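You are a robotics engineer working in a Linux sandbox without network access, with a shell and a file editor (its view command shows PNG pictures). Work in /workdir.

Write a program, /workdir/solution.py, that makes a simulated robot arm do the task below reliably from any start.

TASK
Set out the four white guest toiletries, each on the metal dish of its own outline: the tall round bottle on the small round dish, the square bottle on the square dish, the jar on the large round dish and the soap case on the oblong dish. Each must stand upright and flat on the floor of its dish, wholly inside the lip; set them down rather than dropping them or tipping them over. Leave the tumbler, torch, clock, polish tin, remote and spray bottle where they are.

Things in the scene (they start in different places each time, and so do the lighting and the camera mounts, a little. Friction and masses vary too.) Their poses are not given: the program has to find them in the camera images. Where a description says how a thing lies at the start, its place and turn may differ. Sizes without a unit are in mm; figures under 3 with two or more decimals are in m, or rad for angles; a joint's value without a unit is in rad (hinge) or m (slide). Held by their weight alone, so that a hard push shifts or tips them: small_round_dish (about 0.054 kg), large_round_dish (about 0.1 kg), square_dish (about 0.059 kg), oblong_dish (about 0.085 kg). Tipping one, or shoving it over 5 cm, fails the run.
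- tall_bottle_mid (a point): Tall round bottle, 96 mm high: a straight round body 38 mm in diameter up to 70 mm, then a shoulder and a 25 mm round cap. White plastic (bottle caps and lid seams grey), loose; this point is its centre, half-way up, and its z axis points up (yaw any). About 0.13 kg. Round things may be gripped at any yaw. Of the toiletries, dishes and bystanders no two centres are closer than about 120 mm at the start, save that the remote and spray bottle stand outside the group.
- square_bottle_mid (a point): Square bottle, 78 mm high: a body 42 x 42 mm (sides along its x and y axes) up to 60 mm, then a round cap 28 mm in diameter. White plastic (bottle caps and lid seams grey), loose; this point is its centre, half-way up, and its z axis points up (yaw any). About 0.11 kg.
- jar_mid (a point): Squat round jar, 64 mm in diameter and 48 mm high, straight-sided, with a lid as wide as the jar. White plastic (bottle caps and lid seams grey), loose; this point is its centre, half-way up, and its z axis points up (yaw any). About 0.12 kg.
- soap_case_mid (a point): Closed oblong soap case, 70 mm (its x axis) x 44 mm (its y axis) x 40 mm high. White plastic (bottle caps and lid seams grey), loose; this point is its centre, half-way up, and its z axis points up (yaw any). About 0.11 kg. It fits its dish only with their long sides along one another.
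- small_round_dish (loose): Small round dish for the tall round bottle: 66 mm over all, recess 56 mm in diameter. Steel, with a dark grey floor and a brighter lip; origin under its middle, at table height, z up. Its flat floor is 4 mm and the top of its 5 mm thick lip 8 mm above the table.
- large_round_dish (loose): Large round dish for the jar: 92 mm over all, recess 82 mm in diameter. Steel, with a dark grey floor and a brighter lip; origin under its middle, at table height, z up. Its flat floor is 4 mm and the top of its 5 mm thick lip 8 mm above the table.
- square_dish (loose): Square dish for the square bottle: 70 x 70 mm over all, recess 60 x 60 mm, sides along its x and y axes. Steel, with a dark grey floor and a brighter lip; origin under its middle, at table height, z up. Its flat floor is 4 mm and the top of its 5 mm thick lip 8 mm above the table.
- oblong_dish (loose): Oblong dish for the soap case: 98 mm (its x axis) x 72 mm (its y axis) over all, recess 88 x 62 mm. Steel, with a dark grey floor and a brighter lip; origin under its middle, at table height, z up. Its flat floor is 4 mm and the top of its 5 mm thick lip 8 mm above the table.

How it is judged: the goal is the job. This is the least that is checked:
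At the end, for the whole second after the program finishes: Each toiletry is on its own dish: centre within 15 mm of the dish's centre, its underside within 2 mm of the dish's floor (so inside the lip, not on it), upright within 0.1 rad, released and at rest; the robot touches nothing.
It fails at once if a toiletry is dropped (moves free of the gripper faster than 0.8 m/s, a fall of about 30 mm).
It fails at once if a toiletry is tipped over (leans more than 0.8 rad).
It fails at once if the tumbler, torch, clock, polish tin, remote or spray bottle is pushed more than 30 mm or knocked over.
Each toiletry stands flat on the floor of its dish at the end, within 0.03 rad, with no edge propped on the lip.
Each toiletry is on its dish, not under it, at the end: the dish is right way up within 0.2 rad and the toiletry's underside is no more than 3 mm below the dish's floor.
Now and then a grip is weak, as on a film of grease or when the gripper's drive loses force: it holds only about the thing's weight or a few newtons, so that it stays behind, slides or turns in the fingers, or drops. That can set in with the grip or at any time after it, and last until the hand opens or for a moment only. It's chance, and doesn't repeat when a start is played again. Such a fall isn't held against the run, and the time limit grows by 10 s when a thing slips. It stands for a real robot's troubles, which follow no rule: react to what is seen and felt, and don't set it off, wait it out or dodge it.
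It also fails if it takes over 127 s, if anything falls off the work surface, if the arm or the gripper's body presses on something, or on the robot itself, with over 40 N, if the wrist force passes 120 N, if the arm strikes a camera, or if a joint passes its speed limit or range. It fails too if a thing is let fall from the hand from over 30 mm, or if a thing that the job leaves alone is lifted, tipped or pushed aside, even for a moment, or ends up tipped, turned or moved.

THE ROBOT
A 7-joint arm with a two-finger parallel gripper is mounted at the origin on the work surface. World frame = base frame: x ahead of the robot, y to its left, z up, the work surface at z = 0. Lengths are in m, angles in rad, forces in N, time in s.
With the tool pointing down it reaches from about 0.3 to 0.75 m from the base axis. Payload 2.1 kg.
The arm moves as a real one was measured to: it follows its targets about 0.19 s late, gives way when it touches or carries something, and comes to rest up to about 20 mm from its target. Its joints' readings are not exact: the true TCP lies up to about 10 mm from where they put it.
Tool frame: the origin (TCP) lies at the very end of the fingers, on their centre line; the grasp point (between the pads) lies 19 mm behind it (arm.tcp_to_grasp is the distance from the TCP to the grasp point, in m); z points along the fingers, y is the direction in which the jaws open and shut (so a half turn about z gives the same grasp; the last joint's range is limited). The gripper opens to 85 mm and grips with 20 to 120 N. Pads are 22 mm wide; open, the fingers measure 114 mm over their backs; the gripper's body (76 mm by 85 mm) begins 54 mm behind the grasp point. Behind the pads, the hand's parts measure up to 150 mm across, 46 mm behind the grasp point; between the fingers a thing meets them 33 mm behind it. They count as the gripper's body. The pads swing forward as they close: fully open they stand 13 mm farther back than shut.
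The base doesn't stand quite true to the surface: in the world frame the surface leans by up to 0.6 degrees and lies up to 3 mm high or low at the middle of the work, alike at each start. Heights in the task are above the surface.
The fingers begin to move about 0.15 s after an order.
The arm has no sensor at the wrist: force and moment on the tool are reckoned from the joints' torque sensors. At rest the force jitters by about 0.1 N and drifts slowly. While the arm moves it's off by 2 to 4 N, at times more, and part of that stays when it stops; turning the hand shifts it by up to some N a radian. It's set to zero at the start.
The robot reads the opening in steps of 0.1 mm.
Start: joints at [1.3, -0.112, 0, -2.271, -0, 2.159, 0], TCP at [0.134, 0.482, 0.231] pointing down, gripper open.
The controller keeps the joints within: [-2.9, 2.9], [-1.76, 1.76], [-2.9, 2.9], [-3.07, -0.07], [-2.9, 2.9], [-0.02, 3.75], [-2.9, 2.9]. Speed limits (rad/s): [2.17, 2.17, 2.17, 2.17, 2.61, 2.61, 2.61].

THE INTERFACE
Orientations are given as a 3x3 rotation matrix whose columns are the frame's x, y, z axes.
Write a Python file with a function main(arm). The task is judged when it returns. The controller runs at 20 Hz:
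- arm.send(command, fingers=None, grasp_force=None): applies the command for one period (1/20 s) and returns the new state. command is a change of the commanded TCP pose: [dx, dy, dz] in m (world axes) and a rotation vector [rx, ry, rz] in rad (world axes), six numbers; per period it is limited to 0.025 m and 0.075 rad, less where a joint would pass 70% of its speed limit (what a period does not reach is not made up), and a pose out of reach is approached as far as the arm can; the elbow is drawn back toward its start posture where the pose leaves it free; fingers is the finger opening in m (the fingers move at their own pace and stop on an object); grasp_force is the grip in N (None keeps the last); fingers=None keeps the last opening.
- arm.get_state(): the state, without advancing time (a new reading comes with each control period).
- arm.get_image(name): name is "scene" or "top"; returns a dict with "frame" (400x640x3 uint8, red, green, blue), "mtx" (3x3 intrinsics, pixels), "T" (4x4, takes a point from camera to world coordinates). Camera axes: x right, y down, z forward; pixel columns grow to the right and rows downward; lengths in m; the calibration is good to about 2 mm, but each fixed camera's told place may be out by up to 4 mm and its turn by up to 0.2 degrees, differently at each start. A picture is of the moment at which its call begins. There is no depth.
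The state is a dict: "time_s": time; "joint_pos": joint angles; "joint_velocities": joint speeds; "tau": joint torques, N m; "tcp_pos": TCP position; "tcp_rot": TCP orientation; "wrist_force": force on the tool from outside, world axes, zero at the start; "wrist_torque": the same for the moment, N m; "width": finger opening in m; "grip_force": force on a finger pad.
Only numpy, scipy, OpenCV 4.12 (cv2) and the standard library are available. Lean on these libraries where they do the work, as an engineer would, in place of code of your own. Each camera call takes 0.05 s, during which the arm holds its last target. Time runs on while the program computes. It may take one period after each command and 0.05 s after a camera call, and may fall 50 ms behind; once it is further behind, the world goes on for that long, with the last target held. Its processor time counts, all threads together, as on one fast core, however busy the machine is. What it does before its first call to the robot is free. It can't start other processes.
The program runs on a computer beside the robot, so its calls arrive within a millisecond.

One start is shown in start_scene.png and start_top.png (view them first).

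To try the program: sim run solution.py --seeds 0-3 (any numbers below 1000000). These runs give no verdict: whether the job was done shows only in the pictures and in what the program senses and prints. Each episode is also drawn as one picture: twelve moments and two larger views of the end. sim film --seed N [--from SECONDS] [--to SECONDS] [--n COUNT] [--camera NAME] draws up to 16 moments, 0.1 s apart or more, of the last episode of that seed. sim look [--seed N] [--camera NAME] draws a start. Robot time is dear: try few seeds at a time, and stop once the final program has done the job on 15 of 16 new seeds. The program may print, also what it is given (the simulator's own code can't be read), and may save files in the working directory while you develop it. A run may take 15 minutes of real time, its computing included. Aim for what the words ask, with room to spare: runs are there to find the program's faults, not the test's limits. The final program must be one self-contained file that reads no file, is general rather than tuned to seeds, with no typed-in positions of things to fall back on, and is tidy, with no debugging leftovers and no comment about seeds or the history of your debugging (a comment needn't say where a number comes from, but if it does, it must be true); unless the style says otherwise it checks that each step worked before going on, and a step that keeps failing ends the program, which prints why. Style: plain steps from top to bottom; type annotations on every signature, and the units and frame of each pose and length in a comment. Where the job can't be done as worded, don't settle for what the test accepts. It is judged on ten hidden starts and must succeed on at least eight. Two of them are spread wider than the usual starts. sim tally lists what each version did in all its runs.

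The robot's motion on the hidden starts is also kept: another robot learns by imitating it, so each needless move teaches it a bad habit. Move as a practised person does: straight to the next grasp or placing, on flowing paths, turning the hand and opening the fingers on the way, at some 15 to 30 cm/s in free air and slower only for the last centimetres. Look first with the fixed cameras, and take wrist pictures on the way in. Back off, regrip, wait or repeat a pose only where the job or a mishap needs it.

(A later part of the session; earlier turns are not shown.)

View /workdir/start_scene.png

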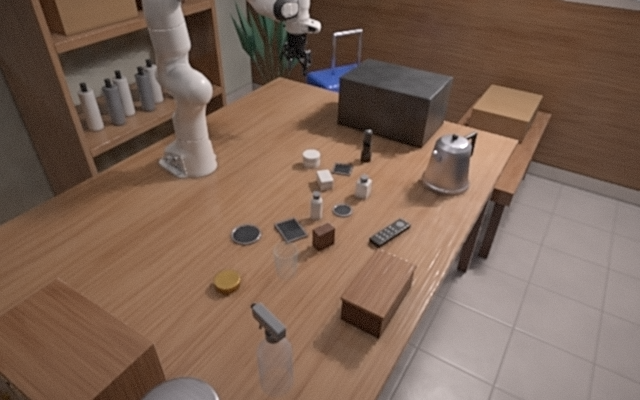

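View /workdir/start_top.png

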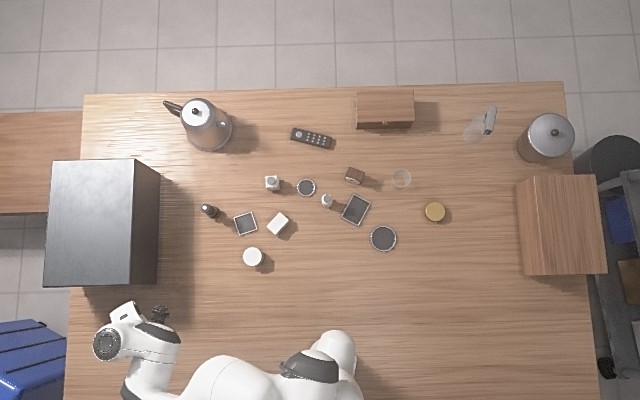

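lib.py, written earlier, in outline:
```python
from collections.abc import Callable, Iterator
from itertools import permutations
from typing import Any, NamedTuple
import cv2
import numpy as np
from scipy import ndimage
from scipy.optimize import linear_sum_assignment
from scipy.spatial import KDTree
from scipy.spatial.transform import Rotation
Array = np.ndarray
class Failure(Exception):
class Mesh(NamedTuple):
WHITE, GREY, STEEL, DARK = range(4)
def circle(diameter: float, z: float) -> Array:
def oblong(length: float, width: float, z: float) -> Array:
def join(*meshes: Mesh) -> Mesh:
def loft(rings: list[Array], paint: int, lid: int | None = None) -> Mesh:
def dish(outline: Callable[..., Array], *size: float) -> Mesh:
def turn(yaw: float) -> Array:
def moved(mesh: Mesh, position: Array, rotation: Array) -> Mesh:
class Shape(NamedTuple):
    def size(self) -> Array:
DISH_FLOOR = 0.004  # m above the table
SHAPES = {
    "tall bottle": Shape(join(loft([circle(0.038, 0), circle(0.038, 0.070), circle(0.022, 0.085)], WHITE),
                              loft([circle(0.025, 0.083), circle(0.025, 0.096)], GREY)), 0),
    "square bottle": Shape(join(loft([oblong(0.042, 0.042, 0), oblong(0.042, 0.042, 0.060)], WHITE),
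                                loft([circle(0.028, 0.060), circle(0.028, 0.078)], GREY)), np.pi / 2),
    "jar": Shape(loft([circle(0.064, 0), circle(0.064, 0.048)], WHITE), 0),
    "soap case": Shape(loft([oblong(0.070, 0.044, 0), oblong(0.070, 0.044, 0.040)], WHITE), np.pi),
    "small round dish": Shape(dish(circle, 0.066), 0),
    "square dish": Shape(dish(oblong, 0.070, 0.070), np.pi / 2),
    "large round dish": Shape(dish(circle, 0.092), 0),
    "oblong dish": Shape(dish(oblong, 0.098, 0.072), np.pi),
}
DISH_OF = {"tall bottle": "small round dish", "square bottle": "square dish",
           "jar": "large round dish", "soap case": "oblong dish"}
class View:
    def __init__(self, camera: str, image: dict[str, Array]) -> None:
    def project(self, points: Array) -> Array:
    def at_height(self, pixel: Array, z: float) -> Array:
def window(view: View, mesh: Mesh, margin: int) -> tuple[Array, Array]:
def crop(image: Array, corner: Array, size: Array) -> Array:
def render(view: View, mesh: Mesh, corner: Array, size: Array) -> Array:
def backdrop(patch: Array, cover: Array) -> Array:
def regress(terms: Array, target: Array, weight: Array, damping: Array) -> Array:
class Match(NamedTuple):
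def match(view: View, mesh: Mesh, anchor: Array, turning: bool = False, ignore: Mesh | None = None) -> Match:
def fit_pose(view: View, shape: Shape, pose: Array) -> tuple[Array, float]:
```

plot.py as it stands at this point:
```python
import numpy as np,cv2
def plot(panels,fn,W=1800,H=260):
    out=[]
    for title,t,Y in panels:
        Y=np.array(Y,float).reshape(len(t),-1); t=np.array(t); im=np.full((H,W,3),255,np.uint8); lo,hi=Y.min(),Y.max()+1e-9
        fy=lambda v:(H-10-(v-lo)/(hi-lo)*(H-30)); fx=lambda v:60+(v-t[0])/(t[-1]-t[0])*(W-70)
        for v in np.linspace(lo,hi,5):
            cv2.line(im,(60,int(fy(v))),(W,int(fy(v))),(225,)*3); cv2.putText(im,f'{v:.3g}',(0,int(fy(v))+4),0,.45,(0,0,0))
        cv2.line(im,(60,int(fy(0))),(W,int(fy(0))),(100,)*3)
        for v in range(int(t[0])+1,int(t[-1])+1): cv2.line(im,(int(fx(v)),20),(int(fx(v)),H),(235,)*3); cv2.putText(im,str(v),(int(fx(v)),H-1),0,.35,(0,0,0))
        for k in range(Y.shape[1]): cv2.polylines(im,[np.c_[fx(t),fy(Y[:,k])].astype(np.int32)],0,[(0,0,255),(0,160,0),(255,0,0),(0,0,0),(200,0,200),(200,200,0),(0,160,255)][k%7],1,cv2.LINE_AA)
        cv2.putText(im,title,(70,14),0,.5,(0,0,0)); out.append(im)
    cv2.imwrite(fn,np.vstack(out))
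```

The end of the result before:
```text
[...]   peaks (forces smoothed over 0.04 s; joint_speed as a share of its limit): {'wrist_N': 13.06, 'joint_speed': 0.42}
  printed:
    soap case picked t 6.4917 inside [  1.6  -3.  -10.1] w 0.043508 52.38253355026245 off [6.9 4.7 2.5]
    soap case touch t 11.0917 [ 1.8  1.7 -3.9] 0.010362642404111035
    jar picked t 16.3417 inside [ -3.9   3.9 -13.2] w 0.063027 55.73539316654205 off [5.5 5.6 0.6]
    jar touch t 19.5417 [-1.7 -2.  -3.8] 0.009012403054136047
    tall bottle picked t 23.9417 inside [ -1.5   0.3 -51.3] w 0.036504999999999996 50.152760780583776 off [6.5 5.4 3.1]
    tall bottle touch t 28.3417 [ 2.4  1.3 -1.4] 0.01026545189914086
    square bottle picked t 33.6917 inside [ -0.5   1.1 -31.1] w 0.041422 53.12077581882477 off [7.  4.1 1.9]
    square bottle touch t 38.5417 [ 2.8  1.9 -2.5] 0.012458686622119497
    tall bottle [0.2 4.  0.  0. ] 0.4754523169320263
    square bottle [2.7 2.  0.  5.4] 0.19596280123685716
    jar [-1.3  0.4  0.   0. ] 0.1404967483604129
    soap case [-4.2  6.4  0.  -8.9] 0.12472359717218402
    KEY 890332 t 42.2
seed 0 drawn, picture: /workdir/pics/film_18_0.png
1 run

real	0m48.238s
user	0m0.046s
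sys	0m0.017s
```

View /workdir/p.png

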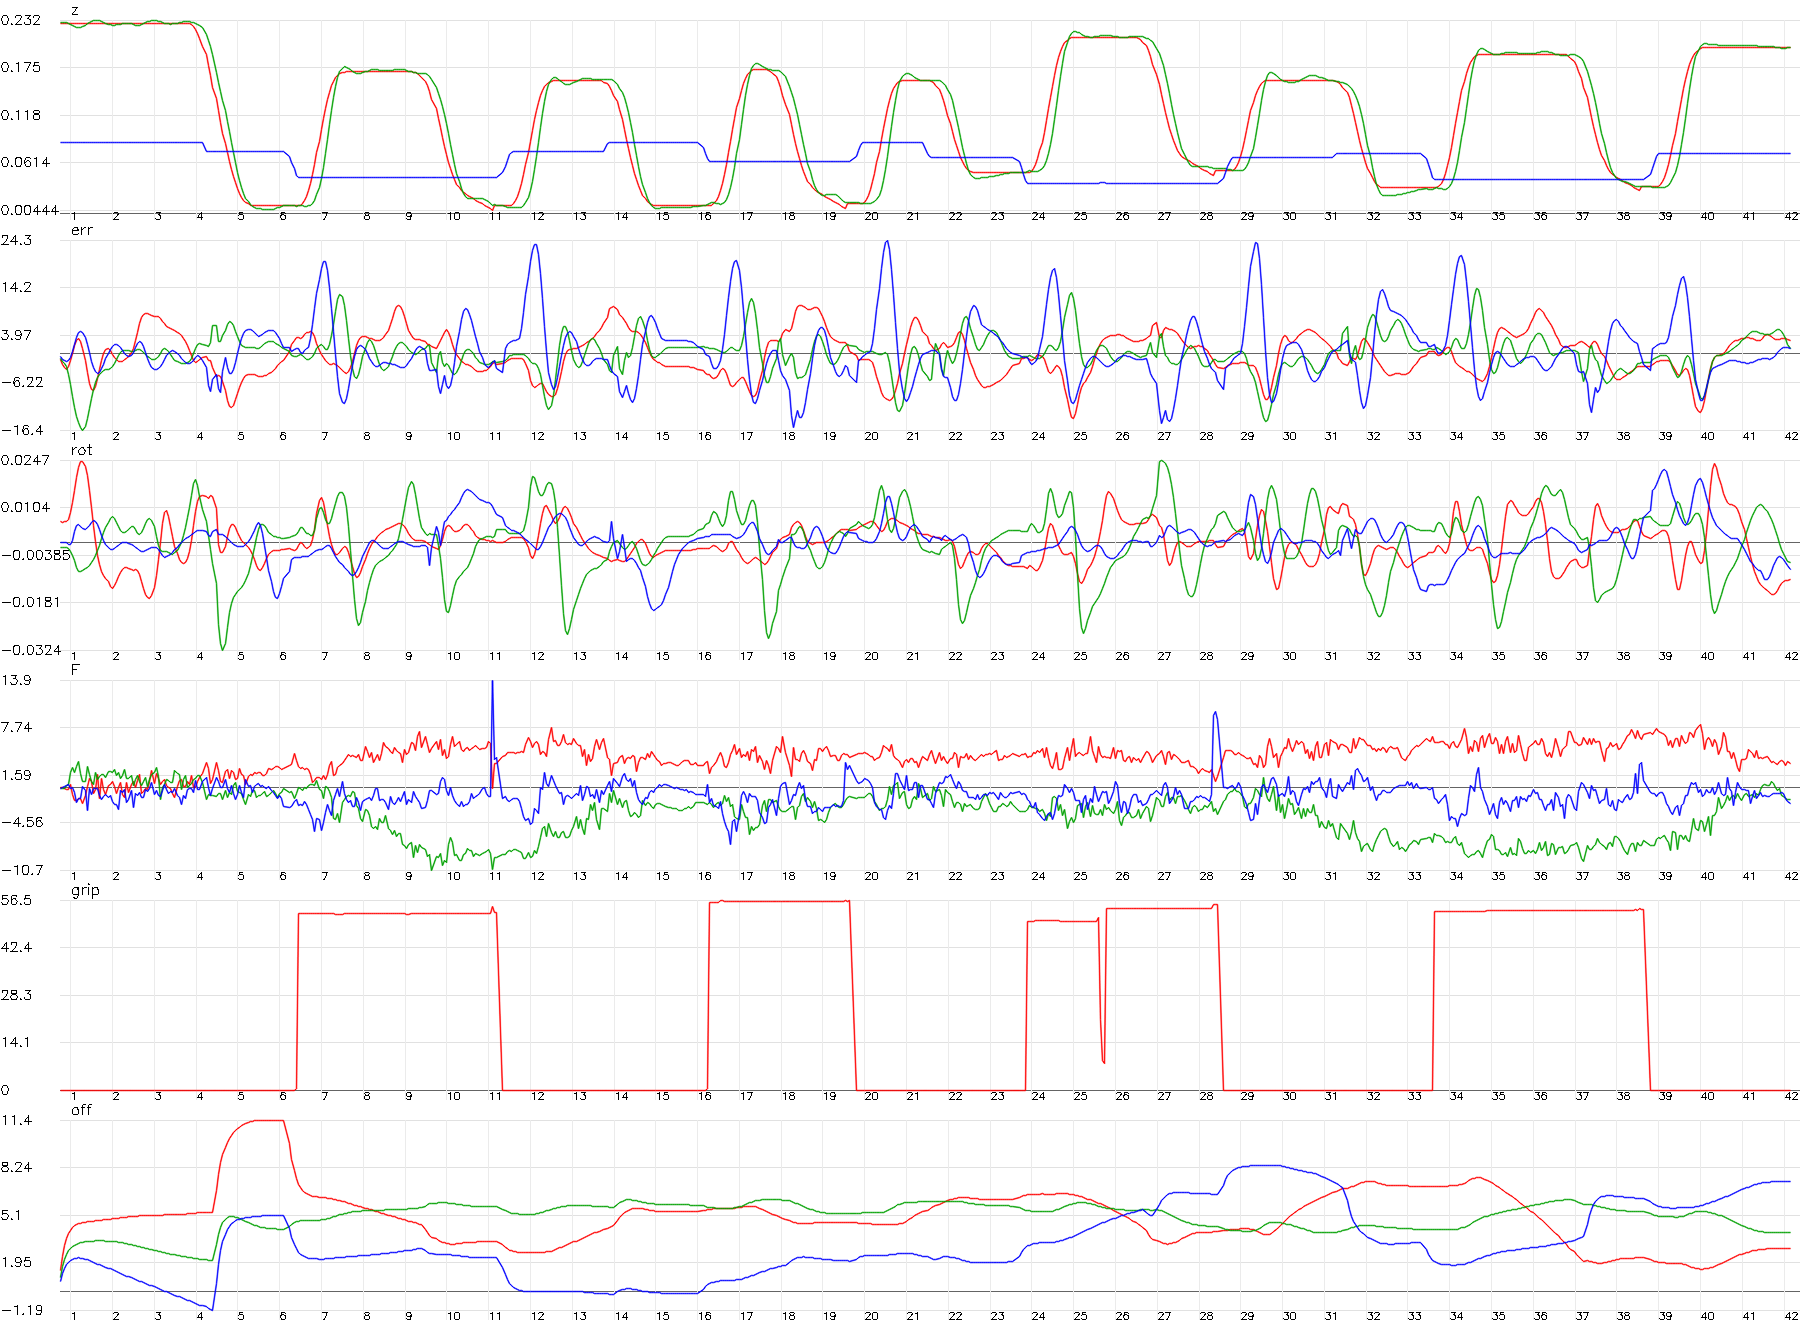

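```bash
cd /workdir; cat > idn.py <<'E'
from lib import *
import pickle
from plot import plot
from scipy.optimize import least_squares
np.set_printoptions(precision=4,suppress=True,linewidth=200)
def fk(q):
    p,R=np.zeros(3),np.eye(3)
    for (a,d,al),an in zip(LINKS,q):
        p=p+a*R[:,0];R=R@cv2.Rodrigues(np.array([al*np.pi/2,0,0]))[0]@turn(an);p=p+d*R[:,2]
    return p+R[:,2]*.2804,R
def jac(q):
    P,A=joint_axes(q);return np.r_[np.cross(A,P[-1]+A[-1]*.2804-P).T,A.T]
q0=np.array([1.3,-0.112,0,-2.271,0,2.159,0])
S=pickle.load(open('data/r0.pkl','rb'))['steps']; A=([s[0] for s in S],[s[1] for s in S])
log,ims=pickle.load(open('data/ex1.pkl','rb')); c=np.diff([np.r_[ims[0][1]['tcp_pos'],0,0,1.3]]+[np.r_[l[0],0,0,l[1]] for l in log],axis=0); B=(c,[l[2] for l in log])
def ik(C,k):
    q=q0.copy();p,R=fk(q);Q=[]
    for c in C:
        p=p+c[:3];R=cv2.Rodrigues(c[3:])[0]@R
        J=jac(q);q=q+(np.eye(7)-np.linalg.pinv(J)@J)@(q0-q)*k
        for _ in range(2):
            a,b=fk(q);q=q+np.linalg.pinv(jac(q))@np.r_[p-a,cv2.Rodrigues(R@b.T)[0].ravel()]
        Q.append(q)
    return np.array(Q)
if __name__=='__main__':
  print(ims[0][1]['joint_pos'],ims[0][1]['tcp_pos'],fk(ims[0][1]['joint_pos'])[0])
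  pan=[]
  for C,St in (B,A):
    q=np.array([s['joint_pos'] for s in St]);v=np.array([s['joint_velocities'] for s in St]);t=np.array([s['time_s'] for s in St]);a=np.gradient(v,t,axis=0)
    best=None
    for k in (.01,.015,.02,.025,.03,.05):
        e=ik(C,k)-q;co=[];r=[]
        for j in range(7):
            m=abs(v[:,j])>.01;X=np.c_[v[:,j],np.sign(v[:,j]),a[:,j],np.ones(len(t))];x=np.linalg.lstsq(X[m],e[m,j])[0];co.append(x);r.append((e[m,j]-X[m]@x).std())
        print(k,np.array(r))
        if best is None or sum(r)<best[0]: best=(sum(r),np.array(co).T,e)
    _,co,e=best;print(co);e=e-co[0]*v-co[2]*a
    pan+=[('j1 3 5',t,e[:,0:5:2]),('j2 4 6',t,e[:,1::2]),('v2 4 6',t,np.clip(v[:,1::2],-.1,.1))]
  plot(pan,'p.png',H=200)
E
python3 idn.py
```

View /workdir/p.png

```text
[ 1.3    -0.1048  0.     -2.2703 -0.      2.1592 -0.    ] [0.1336 0.4813 0.2281] [0.1336 0.4813 0.2281]
0.01 [0.1982 0.0529 0.2125 0.0104 0.1728 0.0196 0.1052]
0.015 [0.1954 0.0514 0.2094 0.0103 0.1701 0.019  0.1037]
0.02 [0.1938 0.0503 0.2079 0.0102 0.1688 0.0184 0.1029]
0.025 [0.1929 0.0495 0.2071 0.0101 0.168  0.0178 0.1023]
0.03 [0.1925 0.0488 0.2067 0.0101 0.1674 0.0173 0.1019]
0.05 [0.1926 0.0469 0.2064 0.0099 0.1657 0.016  0.1008]
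[[ 0.8665  0.249  -1.0745  0.2456 -1.3139  0.2662  0.1901]
 [-0.0186  0.0355  0.0306  0.0202  0.0942  0.0317 -0.0277]
 [ 0.1918 -0.006   0.0197  0.0246  0.2856  0.0057  0.0389]
 [ 0.5553 -0.0121 -0.5663 -0.001   0.0879 -0.026  -0.0494]]
0.01 [0.1122 0.0449 0.1123 0.0187 0.1749 0.0289 0.1244]
0.015 [0.1124 0.0418 0.116  0.0186 0.173  0.0261 0.1226]
0.02 [0.1187 0.0401 0.1264 0.0185 0.1734 0.0244 0.1227]
0.025 [0.1253 0.0388 0.1372 0.0184 0.1744 0.0231 0.1231]
0.03 [0.1313 0.0379 0.147  0.0184 0.1755 0.0222 0.1237]
0.05 [0.1479 0.0357 0.176  0.0183 0.1792 0.0202 0.1253]
[[ 0.4315  0.2554 -0.2731  0.2504  0.2811  0.1261  0.2112]
 [ 0.0031  0.0092  0.0128  0.0144 -0.0154  0.0259  0.    ]
 [ 0.0431  0.0147 -0.0269  0.0202 -0.0349  0.0172  0.01  ]
 [ 0.3833  0.0037 -0.3925 -0.0016  0.1088 -0.0221 -0.0505]]
```

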